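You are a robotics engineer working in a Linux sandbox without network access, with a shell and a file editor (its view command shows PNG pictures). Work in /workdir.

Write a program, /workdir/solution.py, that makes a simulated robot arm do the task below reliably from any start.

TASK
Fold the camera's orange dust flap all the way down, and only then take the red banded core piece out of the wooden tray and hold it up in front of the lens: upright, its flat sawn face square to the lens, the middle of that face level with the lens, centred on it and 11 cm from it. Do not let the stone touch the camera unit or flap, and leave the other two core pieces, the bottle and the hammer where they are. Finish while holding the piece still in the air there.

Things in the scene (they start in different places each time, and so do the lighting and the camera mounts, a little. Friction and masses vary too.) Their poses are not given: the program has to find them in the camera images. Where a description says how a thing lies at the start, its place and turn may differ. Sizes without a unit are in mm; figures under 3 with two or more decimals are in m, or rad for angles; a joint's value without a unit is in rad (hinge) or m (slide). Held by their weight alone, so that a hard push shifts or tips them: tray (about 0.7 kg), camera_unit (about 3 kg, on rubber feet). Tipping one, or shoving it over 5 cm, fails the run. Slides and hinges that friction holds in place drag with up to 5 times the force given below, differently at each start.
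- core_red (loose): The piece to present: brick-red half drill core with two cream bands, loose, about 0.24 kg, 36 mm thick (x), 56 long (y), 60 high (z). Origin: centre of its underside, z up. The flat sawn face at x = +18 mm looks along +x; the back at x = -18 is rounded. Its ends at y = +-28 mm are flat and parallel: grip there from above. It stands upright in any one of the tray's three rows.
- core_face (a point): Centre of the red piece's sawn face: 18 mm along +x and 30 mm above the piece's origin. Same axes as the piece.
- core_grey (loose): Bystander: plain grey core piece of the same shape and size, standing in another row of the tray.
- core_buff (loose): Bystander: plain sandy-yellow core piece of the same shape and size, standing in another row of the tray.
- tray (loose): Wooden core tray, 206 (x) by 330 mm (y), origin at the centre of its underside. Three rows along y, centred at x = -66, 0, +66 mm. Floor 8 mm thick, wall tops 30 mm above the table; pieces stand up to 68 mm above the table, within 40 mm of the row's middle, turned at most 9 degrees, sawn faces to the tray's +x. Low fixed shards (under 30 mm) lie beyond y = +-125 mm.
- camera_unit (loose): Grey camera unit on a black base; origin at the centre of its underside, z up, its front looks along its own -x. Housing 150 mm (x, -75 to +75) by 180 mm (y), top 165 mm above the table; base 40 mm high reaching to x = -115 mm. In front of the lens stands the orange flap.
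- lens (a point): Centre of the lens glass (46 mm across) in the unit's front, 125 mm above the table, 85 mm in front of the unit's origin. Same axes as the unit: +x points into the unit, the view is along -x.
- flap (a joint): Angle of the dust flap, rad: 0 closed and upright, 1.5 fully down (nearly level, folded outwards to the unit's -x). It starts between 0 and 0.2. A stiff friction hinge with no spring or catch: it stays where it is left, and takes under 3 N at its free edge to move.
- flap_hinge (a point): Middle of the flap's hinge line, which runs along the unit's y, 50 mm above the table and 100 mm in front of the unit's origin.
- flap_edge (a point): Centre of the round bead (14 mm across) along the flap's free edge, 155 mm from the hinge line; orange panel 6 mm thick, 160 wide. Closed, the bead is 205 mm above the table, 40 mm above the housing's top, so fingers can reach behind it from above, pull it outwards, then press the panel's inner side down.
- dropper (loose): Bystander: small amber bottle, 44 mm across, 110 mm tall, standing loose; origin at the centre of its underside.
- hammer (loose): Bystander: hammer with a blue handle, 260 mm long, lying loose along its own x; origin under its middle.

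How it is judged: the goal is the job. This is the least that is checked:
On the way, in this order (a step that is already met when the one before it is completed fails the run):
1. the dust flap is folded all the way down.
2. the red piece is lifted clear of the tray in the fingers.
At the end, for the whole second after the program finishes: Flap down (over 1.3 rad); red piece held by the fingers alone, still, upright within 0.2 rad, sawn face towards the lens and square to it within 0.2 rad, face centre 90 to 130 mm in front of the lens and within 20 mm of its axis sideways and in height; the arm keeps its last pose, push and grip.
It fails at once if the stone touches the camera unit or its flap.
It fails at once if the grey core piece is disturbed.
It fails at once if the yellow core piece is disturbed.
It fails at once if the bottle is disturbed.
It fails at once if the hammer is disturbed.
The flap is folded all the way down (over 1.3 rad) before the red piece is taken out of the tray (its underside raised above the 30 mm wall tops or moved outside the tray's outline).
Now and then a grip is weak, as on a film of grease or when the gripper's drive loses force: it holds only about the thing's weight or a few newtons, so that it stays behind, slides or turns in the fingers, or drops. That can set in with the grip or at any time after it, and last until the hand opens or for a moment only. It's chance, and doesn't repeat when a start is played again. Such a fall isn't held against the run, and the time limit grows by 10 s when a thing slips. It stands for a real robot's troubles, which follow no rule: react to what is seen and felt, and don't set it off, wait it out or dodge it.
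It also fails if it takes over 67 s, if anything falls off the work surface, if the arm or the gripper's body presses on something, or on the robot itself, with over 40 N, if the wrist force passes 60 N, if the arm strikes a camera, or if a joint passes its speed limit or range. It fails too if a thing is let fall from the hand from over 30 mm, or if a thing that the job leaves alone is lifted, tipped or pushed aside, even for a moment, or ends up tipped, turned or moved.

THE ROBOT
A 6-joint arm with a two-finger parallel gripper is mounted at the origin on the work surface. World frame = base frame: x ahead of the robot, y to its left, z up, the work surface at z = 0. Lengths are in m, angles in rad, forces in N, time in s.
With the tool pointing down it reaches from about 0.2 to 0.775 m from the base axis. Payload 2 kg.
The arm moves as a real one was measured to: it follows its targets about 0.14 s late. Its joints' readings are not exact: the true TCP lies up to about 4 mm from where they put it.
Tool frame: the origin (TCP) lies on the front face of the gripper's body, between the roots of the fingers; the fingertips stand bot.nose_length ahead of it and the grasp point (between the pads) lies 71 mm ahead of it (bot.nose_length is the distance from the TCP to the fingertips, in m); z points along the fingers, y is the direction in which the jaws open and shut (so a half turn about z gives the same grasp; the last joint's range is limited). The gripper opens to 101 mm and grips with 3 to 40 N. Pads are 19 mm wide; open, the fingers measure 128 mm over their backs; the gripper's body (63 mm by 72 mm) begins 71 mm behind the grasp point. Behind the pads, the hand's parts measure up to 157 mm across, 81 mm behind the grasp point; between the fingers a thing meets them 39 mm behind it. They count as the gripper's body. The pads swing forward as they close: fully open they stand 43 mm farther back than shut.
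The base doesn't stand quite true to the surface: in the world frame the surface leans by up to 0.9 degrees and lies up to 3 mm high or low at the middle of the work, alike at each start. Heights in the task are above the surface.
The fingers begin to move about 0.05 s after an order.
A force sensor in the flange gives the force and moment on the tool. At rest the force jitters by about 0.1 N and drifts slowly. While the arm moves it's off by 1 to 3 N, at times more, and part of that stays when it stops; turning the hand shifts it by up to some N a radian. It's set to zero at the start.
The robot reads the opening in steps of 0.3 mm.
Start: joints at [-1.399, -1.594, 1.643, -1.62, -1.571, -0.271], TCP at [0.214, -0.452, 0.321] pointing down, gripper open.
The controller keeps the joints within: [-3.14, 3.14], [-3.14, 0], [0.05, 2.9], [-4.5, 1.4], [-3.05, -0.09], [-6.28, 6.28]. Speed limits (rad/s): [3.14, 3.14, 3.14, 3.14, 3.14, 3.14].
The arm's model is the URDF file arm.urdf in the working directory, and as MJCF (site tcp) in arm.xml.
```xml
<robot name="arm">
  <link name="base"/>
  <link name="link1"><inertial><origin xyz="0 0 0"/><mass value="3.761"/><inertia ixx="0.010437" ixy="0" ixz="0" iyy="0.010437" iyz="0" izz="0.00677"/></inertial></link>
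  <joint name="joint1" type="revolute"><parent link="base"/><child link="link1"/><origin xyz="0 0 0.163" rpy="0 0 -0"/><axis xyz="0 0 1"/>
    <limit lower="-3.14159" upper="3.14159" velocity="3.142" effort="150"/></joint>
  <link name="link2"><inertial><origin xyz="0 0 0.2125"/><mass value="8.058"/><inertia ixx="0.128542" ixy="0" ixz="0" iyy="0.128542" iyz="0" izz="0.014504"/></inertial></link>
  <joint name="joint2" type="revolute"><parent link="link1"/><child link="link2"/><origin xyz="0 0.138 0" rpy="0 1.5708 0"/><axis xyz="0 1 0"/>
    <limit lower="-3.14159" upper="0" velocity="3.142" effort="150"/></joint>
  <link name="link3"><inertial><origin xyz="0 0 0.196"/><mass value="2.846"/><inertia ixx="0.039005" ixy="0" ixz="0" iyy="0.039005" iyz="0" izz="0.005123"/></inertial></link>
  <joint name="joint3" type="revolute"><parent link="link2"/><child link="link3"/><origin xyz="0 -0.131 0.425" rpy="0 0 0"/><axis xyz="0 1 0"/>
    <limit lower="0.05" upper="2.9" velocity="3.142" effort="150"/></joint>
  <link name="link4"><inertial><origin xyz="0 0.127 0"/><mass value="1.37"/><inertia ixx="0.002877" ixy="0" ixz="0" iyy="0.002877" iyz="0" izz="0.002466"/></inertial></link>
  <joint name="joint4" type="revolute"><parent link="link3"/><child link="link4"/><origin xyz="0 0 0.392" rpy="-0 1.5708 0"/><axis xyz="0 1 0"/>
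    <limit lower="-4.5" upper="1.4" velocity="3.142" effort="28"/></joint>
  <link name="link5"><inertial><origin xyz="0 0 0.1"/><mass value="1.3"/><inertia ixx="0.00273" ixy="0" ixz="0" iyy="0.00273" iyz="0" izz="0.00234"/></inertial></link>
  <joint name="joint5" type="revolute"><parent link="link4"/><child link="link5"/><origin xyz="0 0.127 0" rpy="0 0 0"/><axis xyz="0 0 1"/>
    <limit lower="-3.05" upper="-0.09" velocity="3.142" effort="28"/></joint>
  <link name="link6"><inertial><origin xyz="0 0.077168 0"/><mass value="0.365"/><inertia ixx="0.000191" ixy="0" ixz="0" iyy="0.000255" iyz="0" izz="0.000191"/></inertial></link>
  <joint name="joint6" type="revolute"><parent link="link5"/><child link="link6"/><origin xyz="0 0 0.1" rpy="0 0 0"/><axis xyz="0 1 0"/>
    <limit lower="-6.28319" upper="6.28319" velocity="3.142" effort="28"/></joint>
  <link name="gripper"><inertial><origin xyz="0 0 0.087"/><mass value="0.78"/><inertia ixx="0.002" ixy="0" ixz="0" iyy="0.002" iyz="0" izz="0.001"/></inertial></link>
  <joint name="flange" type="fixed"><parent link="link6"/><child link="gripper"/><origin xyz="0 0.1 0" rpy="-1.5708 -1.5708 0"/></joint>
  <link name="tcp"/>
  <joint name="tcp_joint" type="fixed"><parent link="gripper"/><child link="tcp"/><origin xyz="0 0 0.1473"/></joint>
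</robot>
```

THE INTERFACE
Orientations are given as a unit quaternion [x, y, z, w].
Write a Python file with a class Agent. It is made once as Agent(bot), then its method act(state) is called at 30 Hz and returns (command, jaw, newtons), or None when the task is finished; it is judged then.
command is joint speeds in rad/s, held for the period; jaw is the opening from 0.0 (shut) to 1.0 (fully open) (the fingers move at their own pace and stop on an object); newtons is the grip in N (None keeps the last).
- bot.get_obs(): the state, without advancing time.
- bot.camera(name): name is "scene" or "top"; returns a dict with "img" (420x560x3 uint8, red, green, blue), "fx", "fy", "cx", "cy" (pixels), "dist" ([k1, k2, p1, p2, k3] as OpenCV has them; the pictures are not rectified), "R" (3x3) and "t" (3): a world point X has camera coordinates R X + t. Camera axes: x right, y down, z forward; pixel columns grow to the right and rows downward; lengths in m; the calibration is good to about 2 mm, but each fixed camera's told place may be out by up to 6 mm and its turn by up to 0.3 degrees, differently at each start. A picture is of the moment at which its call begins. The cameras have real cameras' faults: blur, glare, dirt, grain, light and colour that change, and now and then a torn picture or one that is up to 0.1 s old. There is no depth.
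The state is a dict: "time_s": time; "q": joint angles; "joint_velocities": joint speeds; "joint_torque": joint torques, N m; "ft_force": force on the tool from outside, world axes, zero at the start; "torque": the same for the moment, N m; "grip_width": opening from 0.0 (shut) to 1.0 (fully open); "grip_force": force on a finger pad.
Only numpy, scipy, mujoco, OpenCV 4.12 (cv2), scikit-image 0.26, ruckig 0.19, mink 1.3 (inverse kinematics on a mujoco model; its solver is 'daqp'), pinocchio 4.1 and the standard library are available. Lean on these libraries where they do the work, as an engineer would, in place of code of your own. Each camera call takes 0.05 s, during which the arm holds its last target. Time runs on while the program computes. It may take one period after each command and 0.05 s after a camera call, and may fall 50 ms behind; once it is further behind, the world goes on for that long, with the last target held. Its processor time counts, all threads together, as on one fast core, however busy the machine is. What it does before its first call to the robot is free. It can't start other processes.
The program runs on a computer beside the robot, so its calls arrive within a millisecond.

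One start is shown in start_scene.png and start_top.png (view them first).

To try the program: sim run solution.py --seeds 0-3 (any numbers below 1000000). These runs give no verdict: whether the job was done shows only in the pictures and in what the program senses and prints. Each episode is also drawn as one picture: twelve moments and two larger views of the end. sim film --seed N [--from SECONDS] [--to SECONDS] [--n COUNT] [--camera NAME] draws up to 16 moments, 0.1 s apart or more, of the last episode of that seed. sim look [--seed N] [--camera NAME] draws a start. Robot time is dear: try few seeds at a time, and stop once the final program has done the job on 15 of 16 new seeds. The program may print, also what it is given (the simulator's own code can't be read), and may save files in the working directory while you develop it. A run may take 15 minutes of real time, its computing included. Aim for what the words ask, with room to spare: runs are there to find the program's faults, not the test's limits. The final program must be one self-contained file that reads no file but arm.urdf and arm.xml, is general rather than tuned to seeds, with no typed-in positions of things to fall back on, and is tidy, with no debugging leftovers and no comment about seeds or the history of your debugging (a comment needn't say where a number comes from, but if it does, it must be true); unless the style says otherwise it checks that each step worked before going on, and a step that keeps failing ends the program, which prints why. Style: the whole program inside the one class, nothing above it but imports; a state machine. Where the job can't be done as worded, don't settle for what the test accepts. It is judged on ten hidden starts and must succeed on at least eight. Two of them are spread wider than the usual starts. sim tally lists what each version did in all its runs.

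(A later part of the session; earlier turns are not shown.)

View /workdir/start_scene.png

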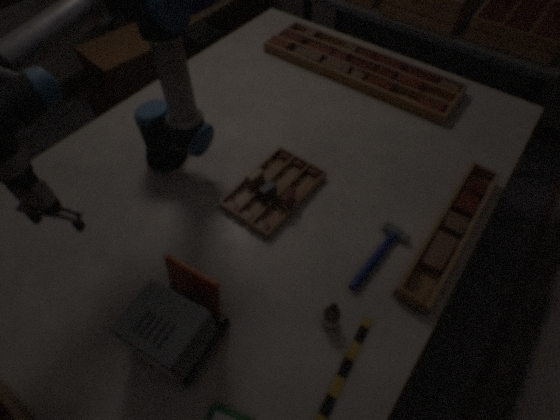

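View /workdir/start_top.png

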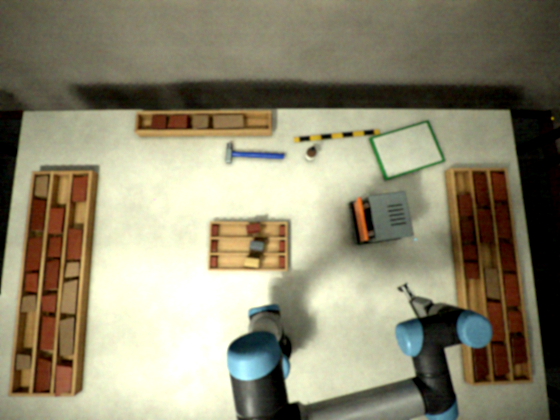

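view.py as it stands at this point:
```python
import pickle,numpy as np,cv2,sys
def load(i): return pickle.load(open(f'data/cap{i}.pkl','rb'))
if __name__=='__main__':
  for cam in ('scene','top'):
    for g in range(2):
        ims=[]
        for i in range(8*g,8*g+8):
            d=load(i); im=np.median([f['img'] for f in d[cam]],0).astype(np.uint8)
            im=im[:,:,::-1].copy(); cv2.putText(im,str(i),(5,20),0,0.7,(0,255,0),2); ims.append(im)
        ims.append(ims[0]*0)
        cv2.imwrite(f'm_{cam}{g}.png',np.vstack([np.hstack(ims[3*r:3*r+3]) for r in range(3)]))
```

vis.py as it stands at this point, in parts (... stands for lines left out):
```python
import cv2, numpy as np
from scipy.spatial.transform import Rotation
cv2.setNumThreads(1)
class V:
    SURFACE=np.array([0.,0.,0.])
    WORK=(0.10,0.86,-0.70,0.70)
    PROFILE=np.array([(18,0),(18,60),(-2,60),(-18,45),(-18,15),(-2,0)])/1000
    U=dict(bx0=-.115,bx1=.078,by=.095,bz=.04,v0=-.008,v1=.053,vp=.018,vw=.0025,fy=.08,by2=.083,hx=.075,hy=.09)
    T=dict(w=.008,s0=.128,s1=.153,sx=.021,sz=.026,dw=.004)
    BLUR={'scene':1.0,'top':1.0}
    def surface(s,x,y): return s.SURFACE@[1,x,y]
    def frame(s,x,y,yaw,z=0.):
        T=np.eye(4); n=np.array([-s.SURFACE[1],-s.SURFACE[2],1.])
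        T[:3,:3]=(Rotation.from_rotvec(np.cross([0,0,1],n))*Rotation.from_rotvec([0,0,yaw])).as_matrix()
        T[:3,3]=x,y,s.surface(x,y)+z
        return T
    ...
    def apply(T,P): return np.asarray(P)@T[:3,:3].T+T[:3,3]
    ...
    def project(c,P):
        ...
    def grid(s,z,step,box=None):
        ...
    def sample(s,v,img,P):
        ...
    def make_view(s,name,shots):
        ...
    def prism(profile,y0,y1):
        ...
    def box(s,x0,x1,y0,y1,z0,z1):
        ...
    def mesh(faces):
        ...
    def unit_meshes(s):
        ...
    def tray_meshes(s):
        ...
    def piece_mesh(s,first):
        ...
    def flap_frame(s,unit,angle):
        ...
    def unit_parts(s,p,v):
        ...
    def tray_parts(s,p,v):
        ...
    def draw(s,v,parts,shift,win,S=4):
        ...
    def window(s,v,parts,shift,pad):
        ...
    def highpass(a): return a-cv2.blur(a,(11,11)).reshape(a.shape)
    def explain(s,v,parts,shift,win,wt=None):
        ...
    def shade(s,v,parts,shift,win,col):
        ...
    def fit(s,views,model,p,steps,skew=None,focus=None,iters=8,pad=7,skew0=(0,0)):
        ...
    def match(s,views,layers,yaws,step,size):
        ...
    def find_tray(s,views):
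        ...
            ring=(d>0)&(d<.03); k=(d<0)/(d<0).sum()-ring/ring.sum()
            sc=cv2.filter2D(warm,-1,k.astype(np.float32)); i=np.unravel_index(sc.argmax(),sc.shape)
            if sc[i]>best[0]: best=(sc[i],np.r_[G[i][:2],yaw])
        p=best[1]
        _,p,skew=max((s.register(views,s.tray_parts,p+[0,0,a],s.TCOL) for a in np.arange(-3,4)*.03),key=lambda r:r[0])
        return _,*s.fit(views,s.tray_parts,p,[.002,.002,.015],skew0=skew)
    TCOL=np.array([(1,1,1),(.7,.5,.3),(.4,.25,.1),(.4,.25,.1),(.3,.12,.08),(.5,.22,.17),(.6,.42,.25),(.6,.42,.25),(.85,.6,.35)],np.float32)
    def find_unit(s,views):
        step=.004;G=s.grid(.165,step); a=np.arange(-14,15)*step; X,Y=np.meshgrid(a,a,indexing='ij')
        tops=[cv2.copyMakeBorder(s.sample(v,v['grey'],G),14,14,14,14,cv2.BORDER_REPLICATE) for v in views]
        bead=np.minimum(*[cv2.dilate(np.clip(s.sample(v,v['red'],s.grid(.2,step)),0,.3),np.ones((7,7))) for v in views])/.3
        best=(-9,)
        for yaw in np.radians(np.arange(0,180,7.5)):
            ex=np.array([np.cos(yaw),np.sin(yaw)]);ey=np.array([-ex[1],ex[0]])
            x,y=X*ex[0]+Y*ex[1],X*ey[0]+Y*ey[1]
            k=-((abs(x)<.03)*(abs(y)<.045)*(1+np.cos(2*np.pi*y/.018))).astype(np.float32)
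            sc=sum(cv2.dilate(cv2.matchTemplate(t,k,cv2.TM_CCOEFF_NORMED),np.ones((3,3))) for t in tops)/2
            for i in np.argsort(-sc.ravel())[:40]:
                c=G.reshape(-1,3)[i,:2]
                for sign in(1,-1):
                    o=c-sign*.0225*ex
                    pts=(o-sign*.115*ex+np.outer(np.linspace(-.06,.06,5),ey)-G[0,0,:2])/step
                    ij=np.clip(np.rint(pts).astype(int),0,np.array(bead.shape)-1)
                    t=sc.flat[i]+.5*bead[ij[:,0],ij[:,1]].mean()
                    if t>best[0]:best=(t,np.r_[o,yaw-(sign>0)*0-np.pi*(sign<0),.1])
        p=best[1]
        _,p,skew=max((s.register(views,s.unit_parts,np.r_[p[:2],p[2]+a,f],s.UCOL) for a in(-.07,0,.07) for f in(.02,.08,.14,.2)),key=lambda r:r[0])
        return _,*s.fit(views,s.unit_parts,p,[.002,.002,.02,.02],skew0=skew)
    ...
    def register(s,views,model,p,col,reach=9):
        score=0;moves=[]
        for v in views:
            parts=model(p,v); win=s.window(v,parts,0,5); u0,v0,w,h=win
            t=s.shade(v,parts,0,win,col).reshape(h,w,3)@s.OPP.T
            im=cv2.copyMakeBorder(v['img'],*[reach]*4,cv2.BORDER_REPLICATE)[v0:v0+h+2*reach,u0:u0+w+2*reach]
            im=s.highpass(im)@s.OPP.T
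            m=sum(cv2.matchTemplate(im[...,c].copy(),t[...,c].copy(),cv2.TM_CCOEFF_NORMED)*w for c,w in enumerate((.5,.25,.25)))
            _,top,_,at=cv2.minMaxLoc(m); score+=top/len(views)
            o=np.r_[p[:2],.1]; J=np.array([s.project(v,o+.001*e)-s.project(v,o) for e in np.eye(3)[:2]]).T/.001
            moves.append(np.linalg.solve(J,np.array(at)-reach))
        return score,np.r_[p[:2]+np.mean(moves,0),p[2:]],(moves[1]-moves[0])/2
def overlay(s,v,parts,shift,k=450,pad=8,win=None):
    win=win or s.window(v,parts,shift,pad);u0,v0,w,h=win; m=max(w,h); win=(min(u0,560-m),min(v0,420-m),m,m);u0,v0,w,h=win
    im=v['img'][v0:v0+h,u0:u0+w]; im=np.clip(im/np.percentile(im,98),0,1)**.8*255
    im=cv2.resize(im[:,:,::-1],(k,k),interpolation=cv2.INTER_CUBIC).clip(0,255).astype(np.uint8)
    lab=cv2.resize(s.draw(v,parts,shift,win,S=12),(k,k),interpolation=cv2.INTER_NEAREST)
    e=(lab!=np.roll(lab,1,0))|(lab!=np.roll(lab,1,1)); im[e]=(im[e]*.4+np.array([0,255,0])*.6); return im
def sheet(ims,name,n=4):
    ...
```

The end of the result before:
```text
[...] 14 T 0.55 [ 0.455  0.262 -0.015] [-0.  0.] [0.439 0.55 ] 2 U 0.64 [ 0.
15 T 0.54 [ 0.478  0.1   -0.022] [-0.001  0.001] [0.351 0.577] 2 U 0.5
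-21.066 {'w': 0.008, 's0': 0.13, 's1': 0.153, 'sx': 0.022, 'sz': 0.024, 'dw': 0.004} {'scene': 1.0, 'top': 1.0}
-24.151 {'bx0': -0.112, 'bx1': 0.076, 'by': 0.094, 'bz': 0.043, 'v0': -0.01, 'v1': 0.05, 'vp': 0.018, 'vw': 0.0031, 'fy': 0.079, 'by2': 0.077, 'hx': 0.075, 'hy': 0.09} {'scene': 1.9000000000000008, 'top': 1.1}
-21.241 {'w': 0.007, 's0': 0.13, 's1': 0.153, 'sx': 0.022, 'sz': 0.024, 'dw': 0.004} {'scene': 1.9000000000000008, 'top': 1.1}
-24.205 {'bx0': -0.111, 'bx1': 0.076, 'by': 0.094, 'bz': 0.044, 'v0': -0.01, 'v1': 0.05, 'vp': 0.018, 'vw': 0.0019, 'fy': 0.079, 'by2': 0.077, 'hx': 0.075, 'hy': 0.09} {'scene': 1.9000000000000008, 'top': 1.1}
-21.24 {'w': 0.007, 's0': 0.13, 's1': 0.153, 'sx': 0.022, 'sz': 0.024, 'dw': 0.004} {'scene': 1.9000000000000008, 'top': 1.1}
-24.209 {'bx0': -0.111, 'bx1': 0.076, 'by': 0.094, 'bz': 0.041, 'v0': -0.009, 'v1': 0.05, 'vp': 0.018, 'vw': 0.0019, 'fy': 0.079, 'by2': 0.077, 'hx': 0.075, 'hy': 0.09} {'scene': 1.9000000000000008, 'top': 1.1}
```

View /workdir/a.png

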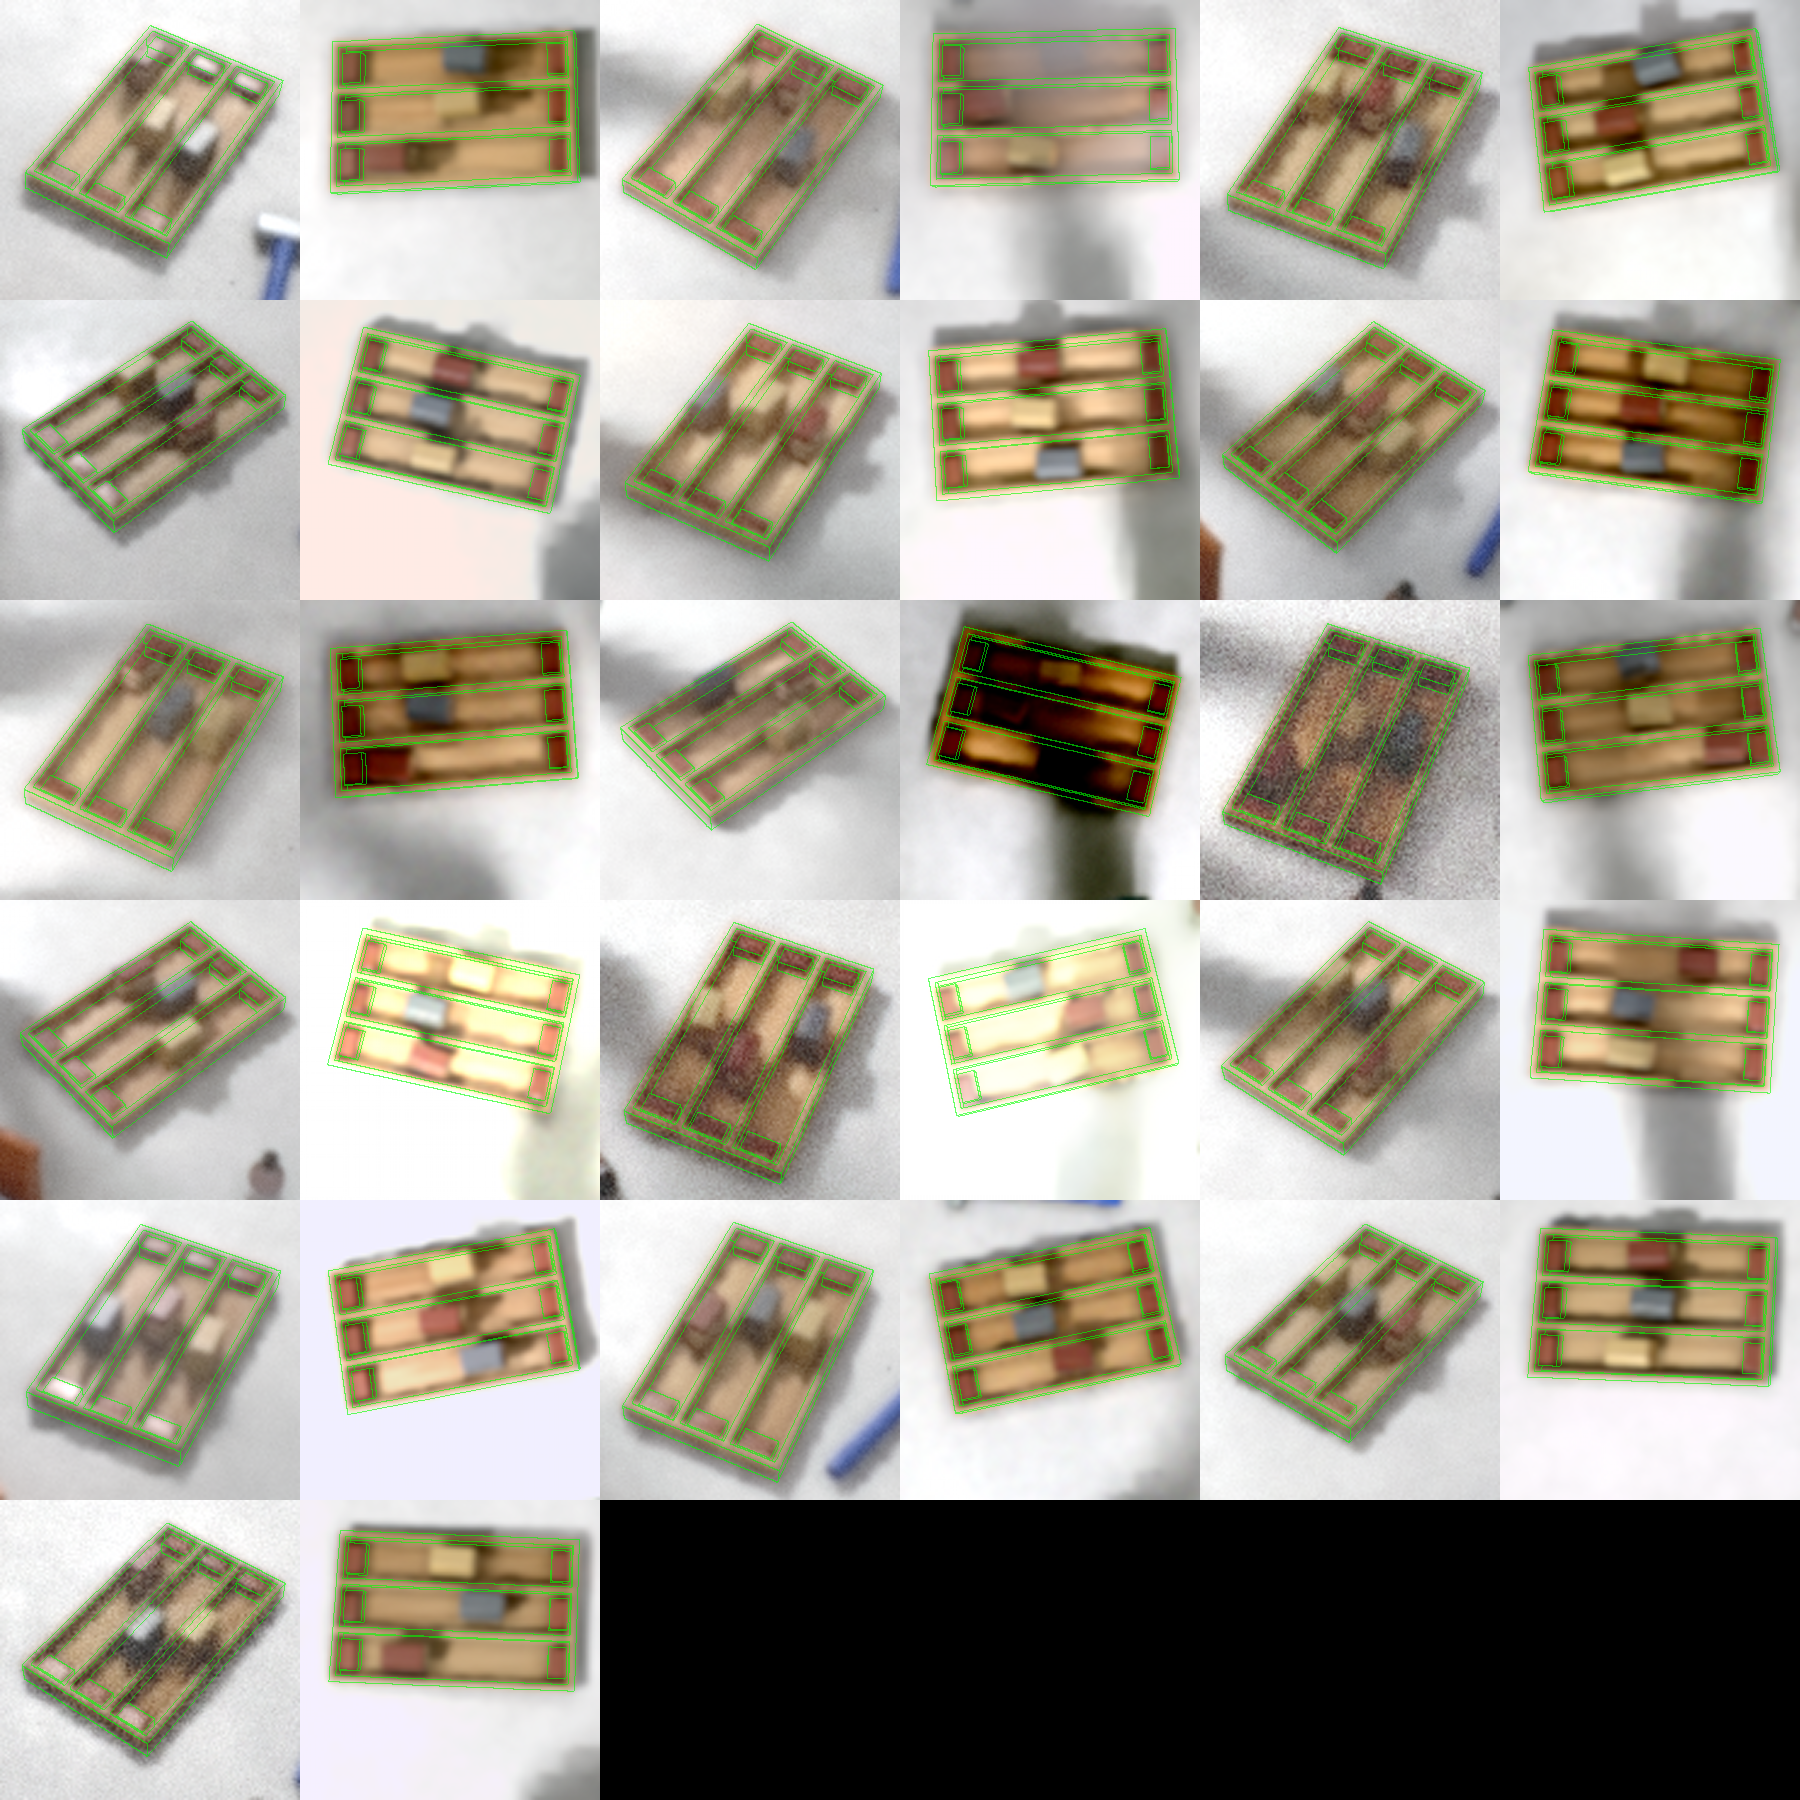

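```bash
cd /workdir; python - <<'E'
s=open('vis.py').read()
s=s.replace("bx0=-.115,bx1=.078,by=.095,bz=.04,v0=-.008,v1=.053,vp=.018,vw=.0025,fy=.08,by2=.083","bx0=-.113,bx1=.076,by=.094,bz=.04,v0=-.01,v1=.05,vp=.018,vw=.0025,fy=.079,by2=.078").replace("s0=.128,s1=.153,sx=.021,sz=.026","s0=.13,s1=.153,sx=.022,sz=.024").replace("'scene':1.0,'top':1.0","'scene':1.7,'top':1.1").replace(".0225*ex",".02*ex")
open('vis.py','w').write(s)
E
python - <<'E'
v=open('/workdir/vis.py').read().split("def overlay")[0]
open('/workdir/base.py','w').write(v+'''
import mink,mujoco,pickle,time,os
from ruckig import InputParameter,Ruckig,Trajectory
class B(V):
    DT=1/30
    def __init__(s,bot):
        s.bot=bot;m=mujoco.MjModel.from_xml_path('arm.xml');s.cfg=mink.Configuration(m);s.meas=mink.Configuration(m)
        s.task=mink.FrameTask('tcp','site',1.,1.);s.lim=[mink.ConfigurationLimit(m)]
        s.um=s.unit_meshes();s.tm=s.tray_meshes();s.g=None;s.jaw=1.;s.N=10.;s.log=[];s.nose=bot.nose_length;s.tag=''
    def tcp(s,c): return c.get_transform_frame_to_world('tcp','site').as_matrix()
    def act(s,st):
        s.st=st;s.meas.update(st['q'])
        if s.g is None: s.cfg.update(st['q']);s.g=s.main()
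        q0=s.cfg.q.copy()
        try: next(s.g)
        except StopIteration:
            pickle.dump(s.log,open(f'log_{s.name}.pkl','wb'));return None
        s.log.append(dict(st,ref=s.tcp(s.cfg),tcp=s.tcp(s.meas),tag=s.tag))
        return (s.cfg.q-q0)/s.DT,s.jaw,s.N
    def aim(s,T):
        s.task.set_target(mink.SE3.from_matrix(T))
        for _ in range(2): s.cfg.integrate_inplace(mink.solve_ik(s.cfg,[s.task],1.,'daqp',damping=1e-6,limits=s.lim),1.)
    def follow(s,path,length,v,a=1.,stop=None):
        inp=InputParameter(1);inp.target_position=[length];inp.max_velocity=[v];inp.max_acceleration=[a];inp.max_jerk=[8*a]
        tr=Trajectory(1);Ruckig(1).calculate(inp,tr)
        for t in np.arange(s.DT,tr.duration+s.DT,s.DT):
            if stop and stop(): return True
            s.aim(path(tr.at_time(min(t,tr.duration))[0][0]/length));yield
        return False
    def move(s,T,v=.4,a=1.,stop=None):
        A=s.tcp(s.cfg);w=Rotation.from_matrix(T[:3,:3]@A[:3,:3].T).as_rotvec();d=T[:3,3]-A[:3,3]
        def path(u):
            M=np.eye(4);M[:3,:3]=Rotation.from_rotvec(u*w).as_matrix()@A[:3,:3];M[:3,3]=A[:3,3]+u*d;return M
        return (yield from s.follow(path,max(np.linalg.norm(d),.25*np.linalg.norm(w),1e-4),v,a,stop))
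    def wait(s,t):
        for _ in range(round(t/s.DT)):yield
    def hand(s,F,p):
        M=np.diag([1.,-1,-1,1]);M[:3,3]=np.array(p)+[0,0,s.nose];T=F@M
        if T[:3,0]@s.tcp(s.cfg)[:3,0]<0:T=T@np.diag([-1.,-1,1,1])
        return T
    def tip(s): return s.apply(s.tcp(s.meas),[0,0,s.nose])
    def look(s): 
        sh={c:[s.bot.camera(c) for _ in range(n)] for c,n in(('scene',10),('top',4))}
        s.shots=sh
        return [s.make_view(c,sh[c]) for c in sh]
    def probe(s,F,p0,p1):
        yield from s.move(s.hand(F,p0),.3);yield from s.wait(.3);f0=s.st['ft_force'].copy()
        d=F[:3,:3]@(np.array(p1)-p0);d/=np.linalg.norm(d)
        hit=yield from s.move(s.hand(F,p1),.015,stop=lambda:-(s.st['ft_force']-f0)@d>4)
        t=s.tip();yield from s.move(s.hand(F,p0),.2,2)
        return hit,t
''')
E
cat > t1.txt <<'E'
class Agent(B):
    def main(s):
        np.set_printoptions(precision=4,suppress=True)
        vs=s.look();t=s.find_tray(vs);u=s.find_unit(vs);s.name='cal%03d'%(u[1][0]*1000);print(t,u,s.bot.get_obs()['time_s']);print(s.tcp(s.cfg))
        s.jaw=0;U=s.frame(*u[1][:3]);Ui=np.linalg.inv(U);yield
        for x,y in((.25,-.45),(.25,-.2)):
            F=s.frame(x,y,0);yield from s.move(s.hand(F,[0,0,.1]));print('table',(yield from s.probe(F,[0,0,.018],[0,0,-.015])));yield from s.move(s.hand(F,[0,0,.24]))
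        yield from s.move(s.hand(U,[0,0,.24]))
        for a,b in(([0,0,.183],[0,0,.15]),([.105,0,.145],[.07,0,.145]),([0,-.125,.145],[0,-.09,.145])):
            yield from s.move(s.hand(U,a[:2]+[.2]));h,p=yield from s.probe(U,a,b);print('unit',h,p,s.apply(Ui,p));yield from s.move(s.hand(U,a[:2]+[.2]))
        yield from s.move(s.hand(U,[0,-.125,.26]))
        for x,y in((.25,.15),(.25,.5),(.55,.52)):
            F=s.frame(x,y,0);yield from s.move(s.hand(F,[0,0,.2]));print('table',(yield from s.probe(F,[0,0,.018],[0,0,-.015])));yield from s.move(s.hand(F,[0,0,.2]))
E
cat base.py t1.txt > cal.py; sim run cal.py --seeds 0,14
```

```text
seed 0: stopped at 9.52 s: the force at the wrist passed 60 N (9.52 s, 0.47 s of it while the program computed)
  peaks (forces smoothed over 0.04 s; joint_speed as a share of its limit): {'wrist_N': 62.85, 'joint_speed': 0.47}
  printed:
    (0.6197554767131805, array([0.5702, 0.1256, 0.0169]), array([ 0.0059, -0.0022]), array([0.6036, 0.6195]), 2) (0.6778236329555511, array([ 0.5463, -0.4555, -1.8476,  0.1713]), array([ 0.0073, -0.0015]), array([0.732 , 0.7592]), 2) 1.1667
    [[ 0.4285 -0.9036 -0.      0.2142]
     [-0.9036 -0.4285  0.     -0.4518]
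     [-0.      0.     -1.      0.3212]
     [ 0.      0.      0.      1.    ]]
    table (True, array([ 0.25  , -0.4501,  0.0053]))
seed 14: stopped at 9.54 s: the force at the wrist passed 60 N (9.54 s, 0.49 s of it while the program computed)
  peaks (forces smoothed over 0.04 s; joint_speed as a share of its limit): {'wrist_N': 60.0, 'joint_speed': 0.47}
  printed:
    (0.5755250751972198, array([ 0.4551,  0.2623, -0.0158]), array([-0.0009, -0.0001]), array([0.5172, 0.5427]), 2) (0.6525560915470123, array([ 0.4704, -0.4794, -1.371 ,  0.1373]), array([ 0.0026, -0.0013]), array([0.6068, 0.7587]), 2) 1.1917
    [[ 0.4285 -0.9036  0.      0.2142]
     [-0.9036 -0.4285 -0.     -0.4518]
     [ 0.     -0.     -1.      0.3212]
     [ 0.      0.      0.      1.    ]]
    table (True, array([ 0.25  , -0.4501,  0.0053]))
seed 0 drawn, picture: /workdir/pics/film_32_0.png
seed 14 drawn, picture: /workdir/pics/film_32_14.png
2 run
```

View /workdir/pics/film_32_0.png

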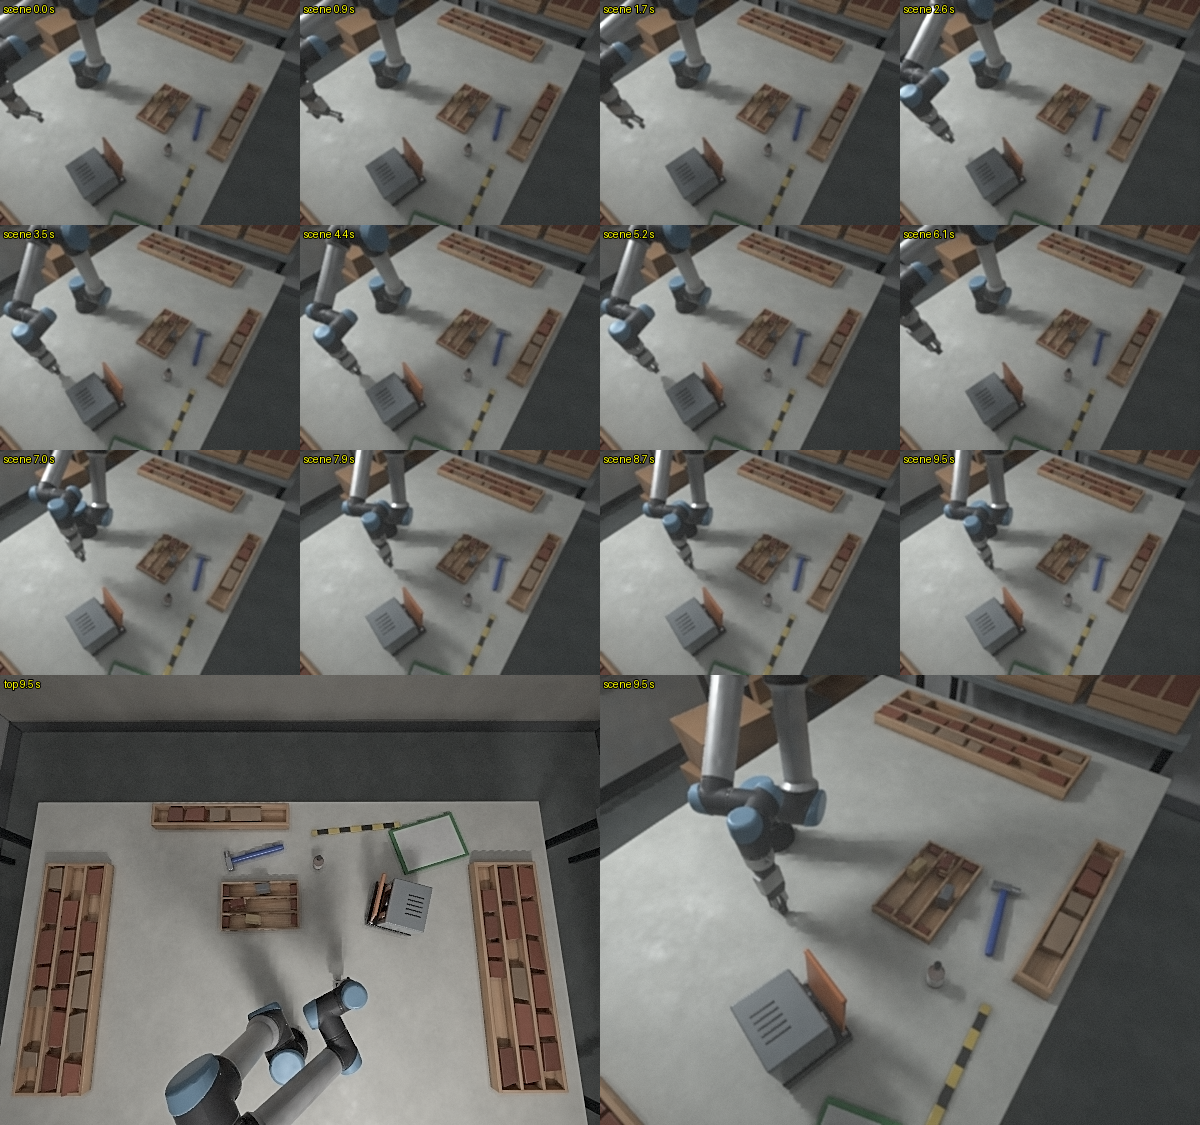

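```bash
cd /workdir; sed -i 's/s.hand(F,p1),.015,stop/s.hand(F,p1),.004,stop/; s/@d>4)/@d>2.5)/' base.py
sed -i 's/\[0,0,.018\],\[0,0,-.015\]/[0,0,.012],[0,0,-.012]/; s/((.25,-.45),(.25,-.2))/((.25,-.2),)/; s/\[0,0,.183\]/[0,0,.177]/; s/\[.105,0,.145\]/[.098,0,.145]/; s/\[0,-.125,.145\]/[0,-.117,.145]/;s/(.25,.15),(.25,.5),(.55,.52)/(.28,.2),(.28,.5),(.55,.52)/' t1.txt;  cat base.py t1.txt > cal.py; sim run cal.py --seeds 0,14
```

```text
seed 0: ran (51.7 s, 0.47 s of it while the program computed)
  peaks (forces smoothed over 0.04 s; joint_speed as a share of its limit): {'wrist_N': 18.1, 'joint_speed': 0.65}
  printed:
    (0.6197554767131805, array([0.5702, 0.1256, 0.0169]), array([ 0.0059, -0.0022]), array([0.6036, 0.6195]), 2) (0.6778236329555511, array([ 0.5463, -0.4555, -1.8476,  0.1713]), array([ 0.0073, -0.0015]), array([0.732 , 0.7592]), 2) 1.1667
    [[ 0.4285 -0.9036 -0.      0.2142]
     [-0.9036 -0.4285  0.     -0.4518]
     [-0.      0.     -1.      0.3212]
     [ 0.      0.      0.      1.    ]]
    table (True, array([ 0.25  , -0.2001,  0.0028]))
    unit True [ 0.5464 -0.4555  0.1709] [0.     0.     0.1709]
    unit True [ 0.5229 -0.5379  0.145 ] [ 0.0857 -0.      0.145 ]
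    unit True [ 0.4452 -0.4267  0.1449] [ 0.     -0.1052  0.1449]
    table (True, array([ 0.28  ,  0.2   , -0.0016]))
    table (True, array([ 0.28  ,  0.5   , -0.0048]))
    table (True, array([ 0.55  ,  0.52  , -0.0049]))
seed 14: ran (50.86 s, 0.42 s of it while the program computed)
  peaks (forces smoothed over 0.04 s; joint_speed as a share of its limit): {'wrist_N': 14.37, 'joint_speed': 0.52}
  printed:
    (0.5755250751972198, array([ 0.4551,  0.2623, -0.0158]), array([-0.0009, -0.0001]), array([0.5172, 0.5427]), 2) (0.6525560915470123, array([ 0.4704, -0.4794, -1.371 ,  0.1373]), array([ 0.0026, -0.0013]), array([0.6068, 0.7587]), 2) 1.125
    [[ 0.4285 -0.9036  0.      0.2142]
     [-0.9036 -0.4285 -0.     -0.4518]
     [ 0.     -0.     -1.      0.3212]
     [ 0.      0.      0.      1.    ]]
    table (True, array([ 0.25  , -0.2   ,  0.0028]))
    unit True [ 0.4704 -0.4795  0.1711] [0.     0.     0.1711]
    unit True [ 0.4879 -0.5663  0.145 ] [ 0.0886 -0.      0.145 ]
    unit True [ 0.3668 -0.5004  0.145 ] [-0.     -0.1057  0.145 ]
    table (True, array([ 0.28  ,  0.2   , -0.0015]))
    table (True, array([ 0.28  ,  0.5   , -0.0048]))
    table (True, array([ 0.55 ,  0.52 , -0.005]))
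seed 0 drawn, picture: /workdir/pics/film_34_0.png
seed 14 drawn, picture: /workdir/pics/film_34_14.png
2 run
```

```bash
cd /workdir; sed -i 's/SURFACE=np.array(\[0.,0.,0.\])/SURFACE=np.array([.0004,.0007,-.0108])/' vis.py base.py; export OMP_NUM_THREADS=1 OPENBLAS_NUM_THREADS=1; python vis.py >/dev/null; python - <<'E'
from vis import *; from view import load; import pickle
np.set_printoptions(precision=4,suppress=True)
s=V();res=pickle.load(open('res.pkl','rb'))
print('skew',np.mean([[r[0][2],r[1][2]] for r in res],0),np.std([[r[0][2],r[1][2]] for r in res],0))
for i,P in((1,[[ 0.5229,-0.5379,0.145 ],[ 0.4452,-0.4267,0.1449]]),(14,[[ 0.4879,-0.5663,0.145 ],[ 0.3668,-0.5004,0.145 ]])):
    print(s.apply(np.linalg.inv(s.frame(*res[i][1][1][:3])),P))
ims=[]
for i in range(16):
    d=load(i);t=res[i][0];T=s.frame(*t[1]);row=[]
    X,Y=np.meshgrid(np.arange(.11,-.11,-.001),np.arange(.175,-.175,-.001),indexing='ij')
    for c,sg in(('scene',-1),('top',1)):
        v=s.make_view(c,d[c]);P=s.apply(T,np.stack([X,Y,X*0+.066],-1))+sg*np.r_[t[2],0]
        r=s.sample(v,cv2.GaussianBlur(v['red'],(0,0),1. if c=='scene' else .3),P); row.append(np.clip(r*400+80,0,255).astype(np.uint8))
    ims.append(np.hstack(row))
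sheet(ims,'a.png',2)
E
```

View /workdir/a.png

```text
skew [[ 0.0007 -0.0001]
 [ 0.0005 -0.0002]] [[0.003  0.0026]
 [0.0028 0.002 ]]
[[ 0.087  -0.0009  0.1384]
 [ 0.0011 -0.1058  0.1396]]
[[ 0.0892 -0.0017  0.1381]
 [ 0.0006 -0.1074  0.1389]]
```

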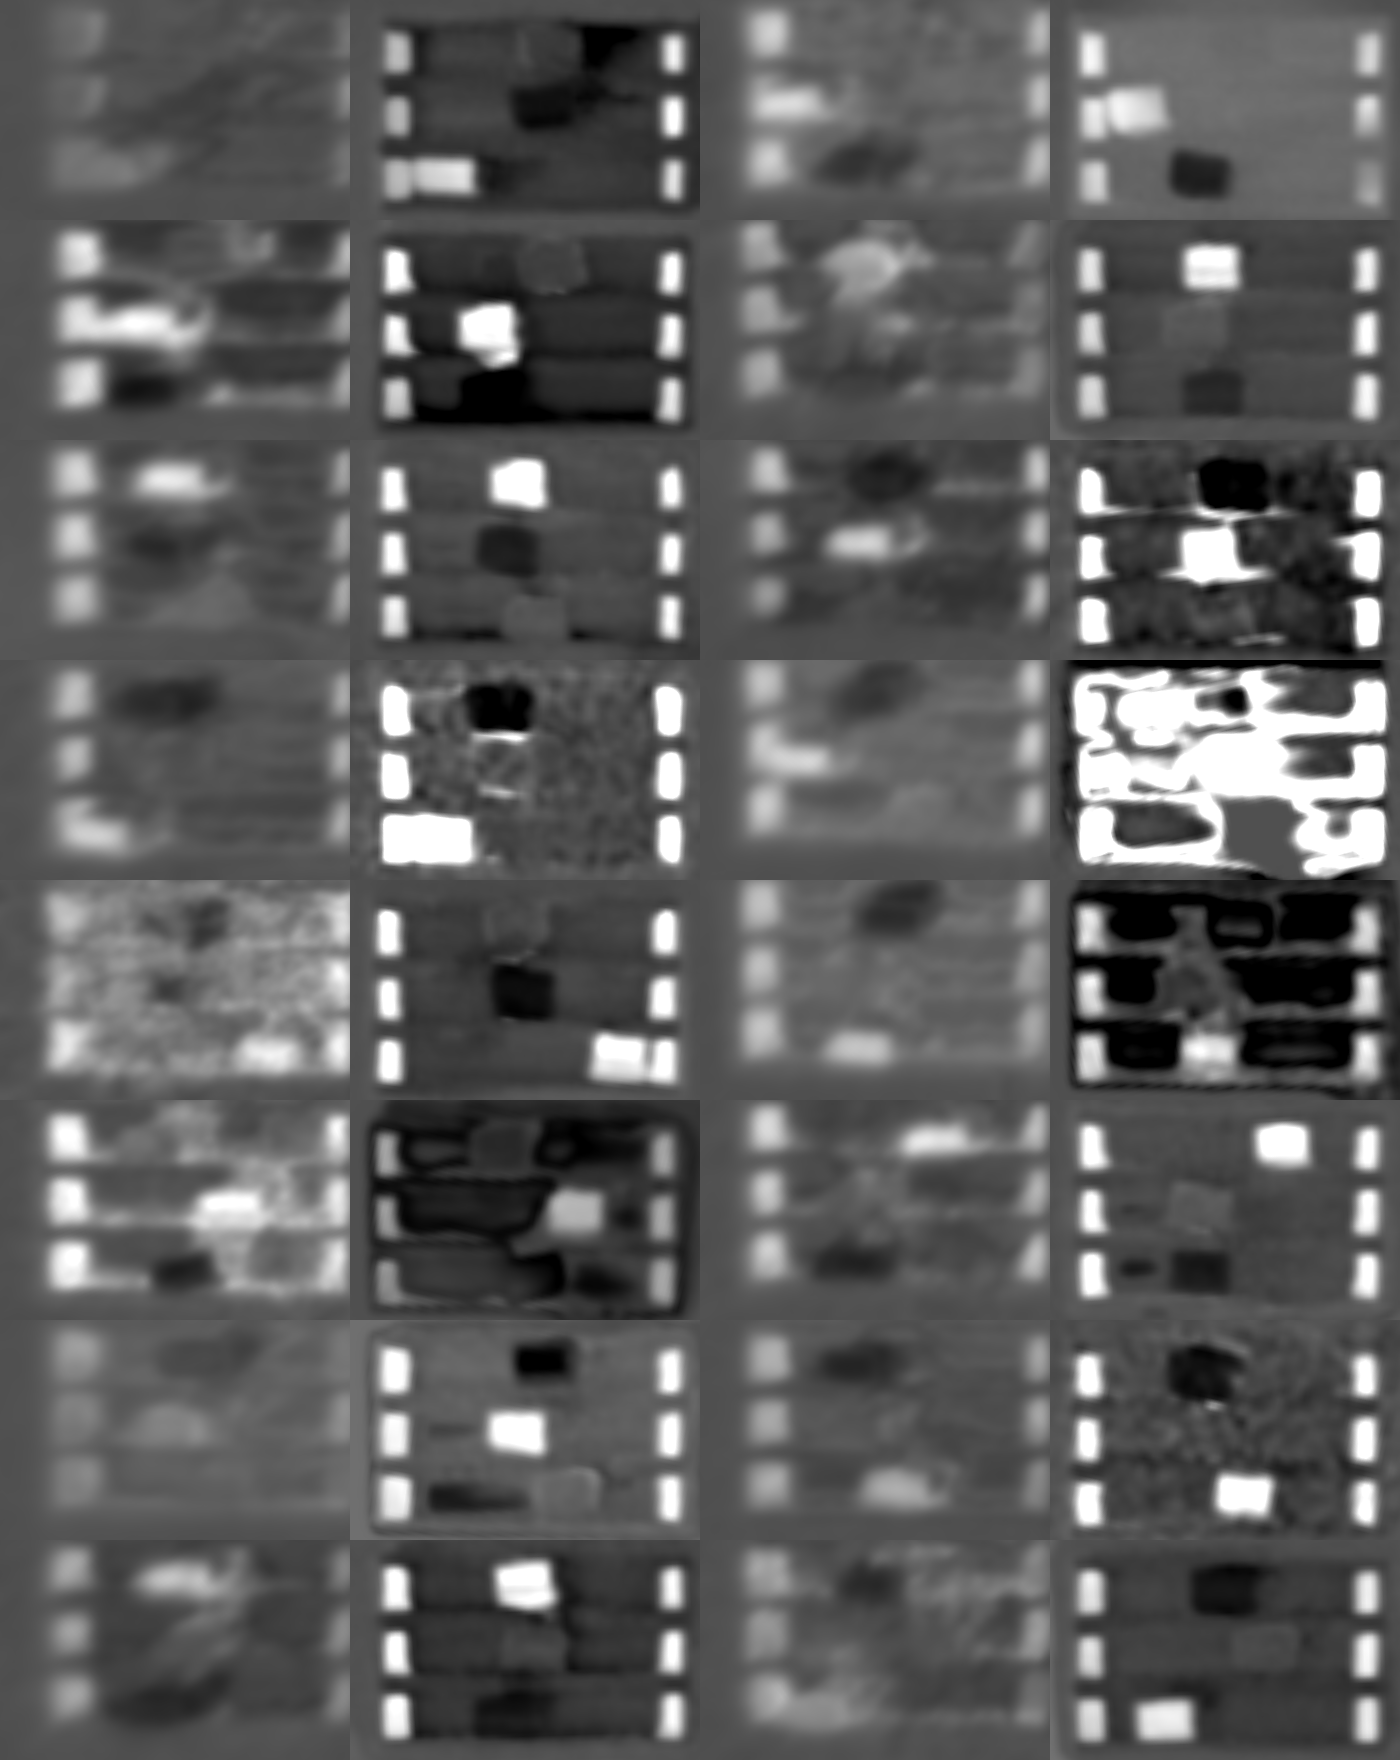

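```bash
cd /workdir; cat > piece.txt <<'E'
    def cover(s,v,parts,shift,win,labels):
        lab=s.draw(v,parts,shift,win)
        return cv2.GaussianBlur(cv2.resize(np.isin(lab,labels).astype(np.float32),tuple(map(int,win[2:])),interpolation=cv2.INTER_AREA),(0,0),s.BLUR[v['name']])
    def find_piece(s,views,tp,skew):
        T=s.frame(*tp); gains=[];wts=[]
        for v in views:
            sh=np.r_[skew,0]*(1 if v['name']=='top' else -1); parts=s.tray_parts(tp,v); win=(0,0,560,420)
            win=s.window(v,parts,sh,20);u0,v0,w,h=win
            red=v['red'][v0:v0+h,u0:u0+w]; shard=s.cover(v,parts,sh,win,(4,5)); wood=red[s.cover(v,parts,sh,win,(1,2,3,8))>.9]
            lo=np.median(wood);hi=np.median(red[shard>.7]);spread=np.percentile(abs(wood-lo),70)
            G=np.zeros((420,560),np.float32);G[v0:v0+h,u0:u0+w]=(2*np.clip((red-lo)/max(hi-lo,.03),0,1)-1)*(1-shard)
            gains.append((G,sh));wts.append(np.clip((hi-lo)/spread,.1,8)**2)
        c=np.array([(r+dx,y,.008) for r in(-.066,0,.066) for dx in(-.006,-.003,0,.003,.006) for y in np.arange(-.102,.103,.003)])
        pts=np.array([(x,y,z) for x,z in((.015,.06),(.008,.06),(0,.06),(-.01,.052)) for y in np.linspace(-.026,.026,9)])
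        sc=[s.sample(v,G,s.apply(T,c[:,None]+pts)+sh).mean(1) for v,(G,sh) in zip(views,gains)]
        tot=np.average(sc,0,wts);i=tot.argmax();rival=tot[np.linalg.norm(c-c[i],axis=1)>.05].max()
        pm=s.piece_mesh(9)
        def pose(p,flip=0):
            M=np.eye(4);M[:3,:3]=Rotation.from_rotvec([0,0,p[2]+flip]).as_matrix();M[:3,3]=p[0],p[1],.008;return T@M
        out=[]
        for flip in(0,np.pi):
            model=lambda p,v:[(s.tm[0],T),(s.tm[1],T),(pm,pose(p,flip))]
            p,_,q,it=s.fit(views,model,np.r_[c[i,:2],0],[.0015,.0015,.06],skew=skew,focus=lambda p,v:[(pm,pose(p))],pad=5)
            out.append((p,q))
        s.pdbg=(c[i],tot[i],rival,np.sqrt(wts),out,pm)
        return pose(out[0][0])
E
python - <<'E'
p=open('/workdir/piece.txt').read()
for f in('vis.py','base.py'):
    s=open('/workdir/'+f).read().replace("    def find_unit(",p+"    def find_unit(");open('/workdir/'+f,'w').write(s)
E
cat > tp.py <<'E'
from vis import *; from view import load; import pickle
np.set_printoptions(precision=3,suppress=True,linewidth=200)
s=V();res=pickle.load(open('res.pkl','rb'));s.tm=s.tray_meshes();ims=[]
for i in range(16):
    d=load(i);t=res[i][0];vs=[s.make_view(c,d[c]) for c in('scene','top')]
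    P=s.find_piece(vs,t[1],t[2]);g=s.pdbg;print(i,g[0][:2],'%.2f %.2f'%g[1:3],g[3],*g[4][0],'flip',*g[4][1])
    for v,sg in zip(vs,(-1,1)): ims.append(overlay(s,v,[(g[5],P)],sg*np.r_[t[2],0],220,10))
sheet(ims,'a.png',8)
E
export OMP_NUM_THREADS=1 OPENBLAS_NUM_THREADS=1; python tp.py
```

View /workdir/a.png

```text
0 [-0.069  0.081] 0.79 -0.44 [4.695 8.   ] [-0.066  0.08  -0.02 ] [0.719 0.868] flip [-0.064  0.082  0.027] [0.648 0.862]
1 [0.   0.09] 0.67 -0.36 [8. 8.] [-0.001  0.086  0.025] [0.666 0.67 ] flip [0.001 0.088 0.034] [0.641 0.646]
2 [0.    0.039] 0.91 -0.38 [4.769 8.   ] [ 0.     0.037 -0.042] [0.416 0.475] flip [0.006 0.038 0.038] [0.393 0.487]
3 [0.06  0.015] 0.86 -0.65 [2.682 8.   ] [ 0.066  0.014 -0.013] [0.289 0.558] flip [0.067 0.014 0.005] [0.245 0.554]
4 [0.066 0.006] 0.88 -0.38 [6.206 8.   ] [0.069 0.007 0.024] [0.46  0.742] flip [0.071 0.007 0.073] [0.416 0.747]
5 [0.    0.015] 0.71 -0.43 [7.331 8.   ] [0.002 0.016 0.02 ] [0.242 0.44 ] flip [-0.002  0.017  0.003] [0.189 0.414]
6 [-0.069  0.084] 0.74 -0.29 [8. 8.] [-0.07   0.081 -0.179] [0.587 0.753] flip [-0.068  0.082 -0.095] [0.529 0.756]
7 [0.006 0.075] 0.63 -0.23 [7.295 2.521] [ 0.003  0.073 -0.06 ] [0.537 0.186] flip [ 0.013  0.068 -0.089] [0.498 0.181]
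8 [-0.069 -0.096] 0.75 -0.66 [2.913 8.   ] [-0.068 -0.094 -0.064] [0.578 0.83 ] flip [-0.066 -0.094 -0.051] [0.554 0.822]
9 [-0.063  0.015] 0.87 -0.27 [6.739 3.987] [-0.066  0.017 -0.123] [0.615 0.44 ] flip [-0.054  0.014 -0.072] [0.604 0.415]
10 [-0.003 -0.051] 0.86 -0.25 [3.516 4.445] [-0.004 -0.05  -0.001] [0.157 0.543] flip [-0.004 -0.049 -0.009] [0.177 0.532]
11 [ 0.066 -0.057] 0.79 -0.46 [6.267 8.   ] [ 0.067 -0.059  0.091] [0.447 0.92 ] flip [ 0.07  -0.059  0.023] [0.384 0.921]
12 [-0.003  0.009] 0.82 -0.45 [4.027 8.   ] [-0.003  0.009 -0.058] [0.542 0.611] flip [-0.004  0.01   0.   ] [0.373 0.563]
13 [-0.066 -0.021] 0.81 -0.41 [7.207 8.   ] [-0.062 -0.019 -0.09 ] [0.703 0.635] flip [-0.063 -0.019 -0.088] [0.637 0.651]
14 [0.063 0.   ] 0.88 -0.46 [4.3 8. ] [0.07  0.002 0.113] [0.298 0.849] flip [0.071 0.002 0.126] [0.257 0.842]
15 [-0.072  0.06 ] 0.78 -0.59 [3.076 8.   ] [-0.07   0.06   0.042] [0.615 0.909] flip [-0.068  0.061  0.102] [0.526 0.904]
```

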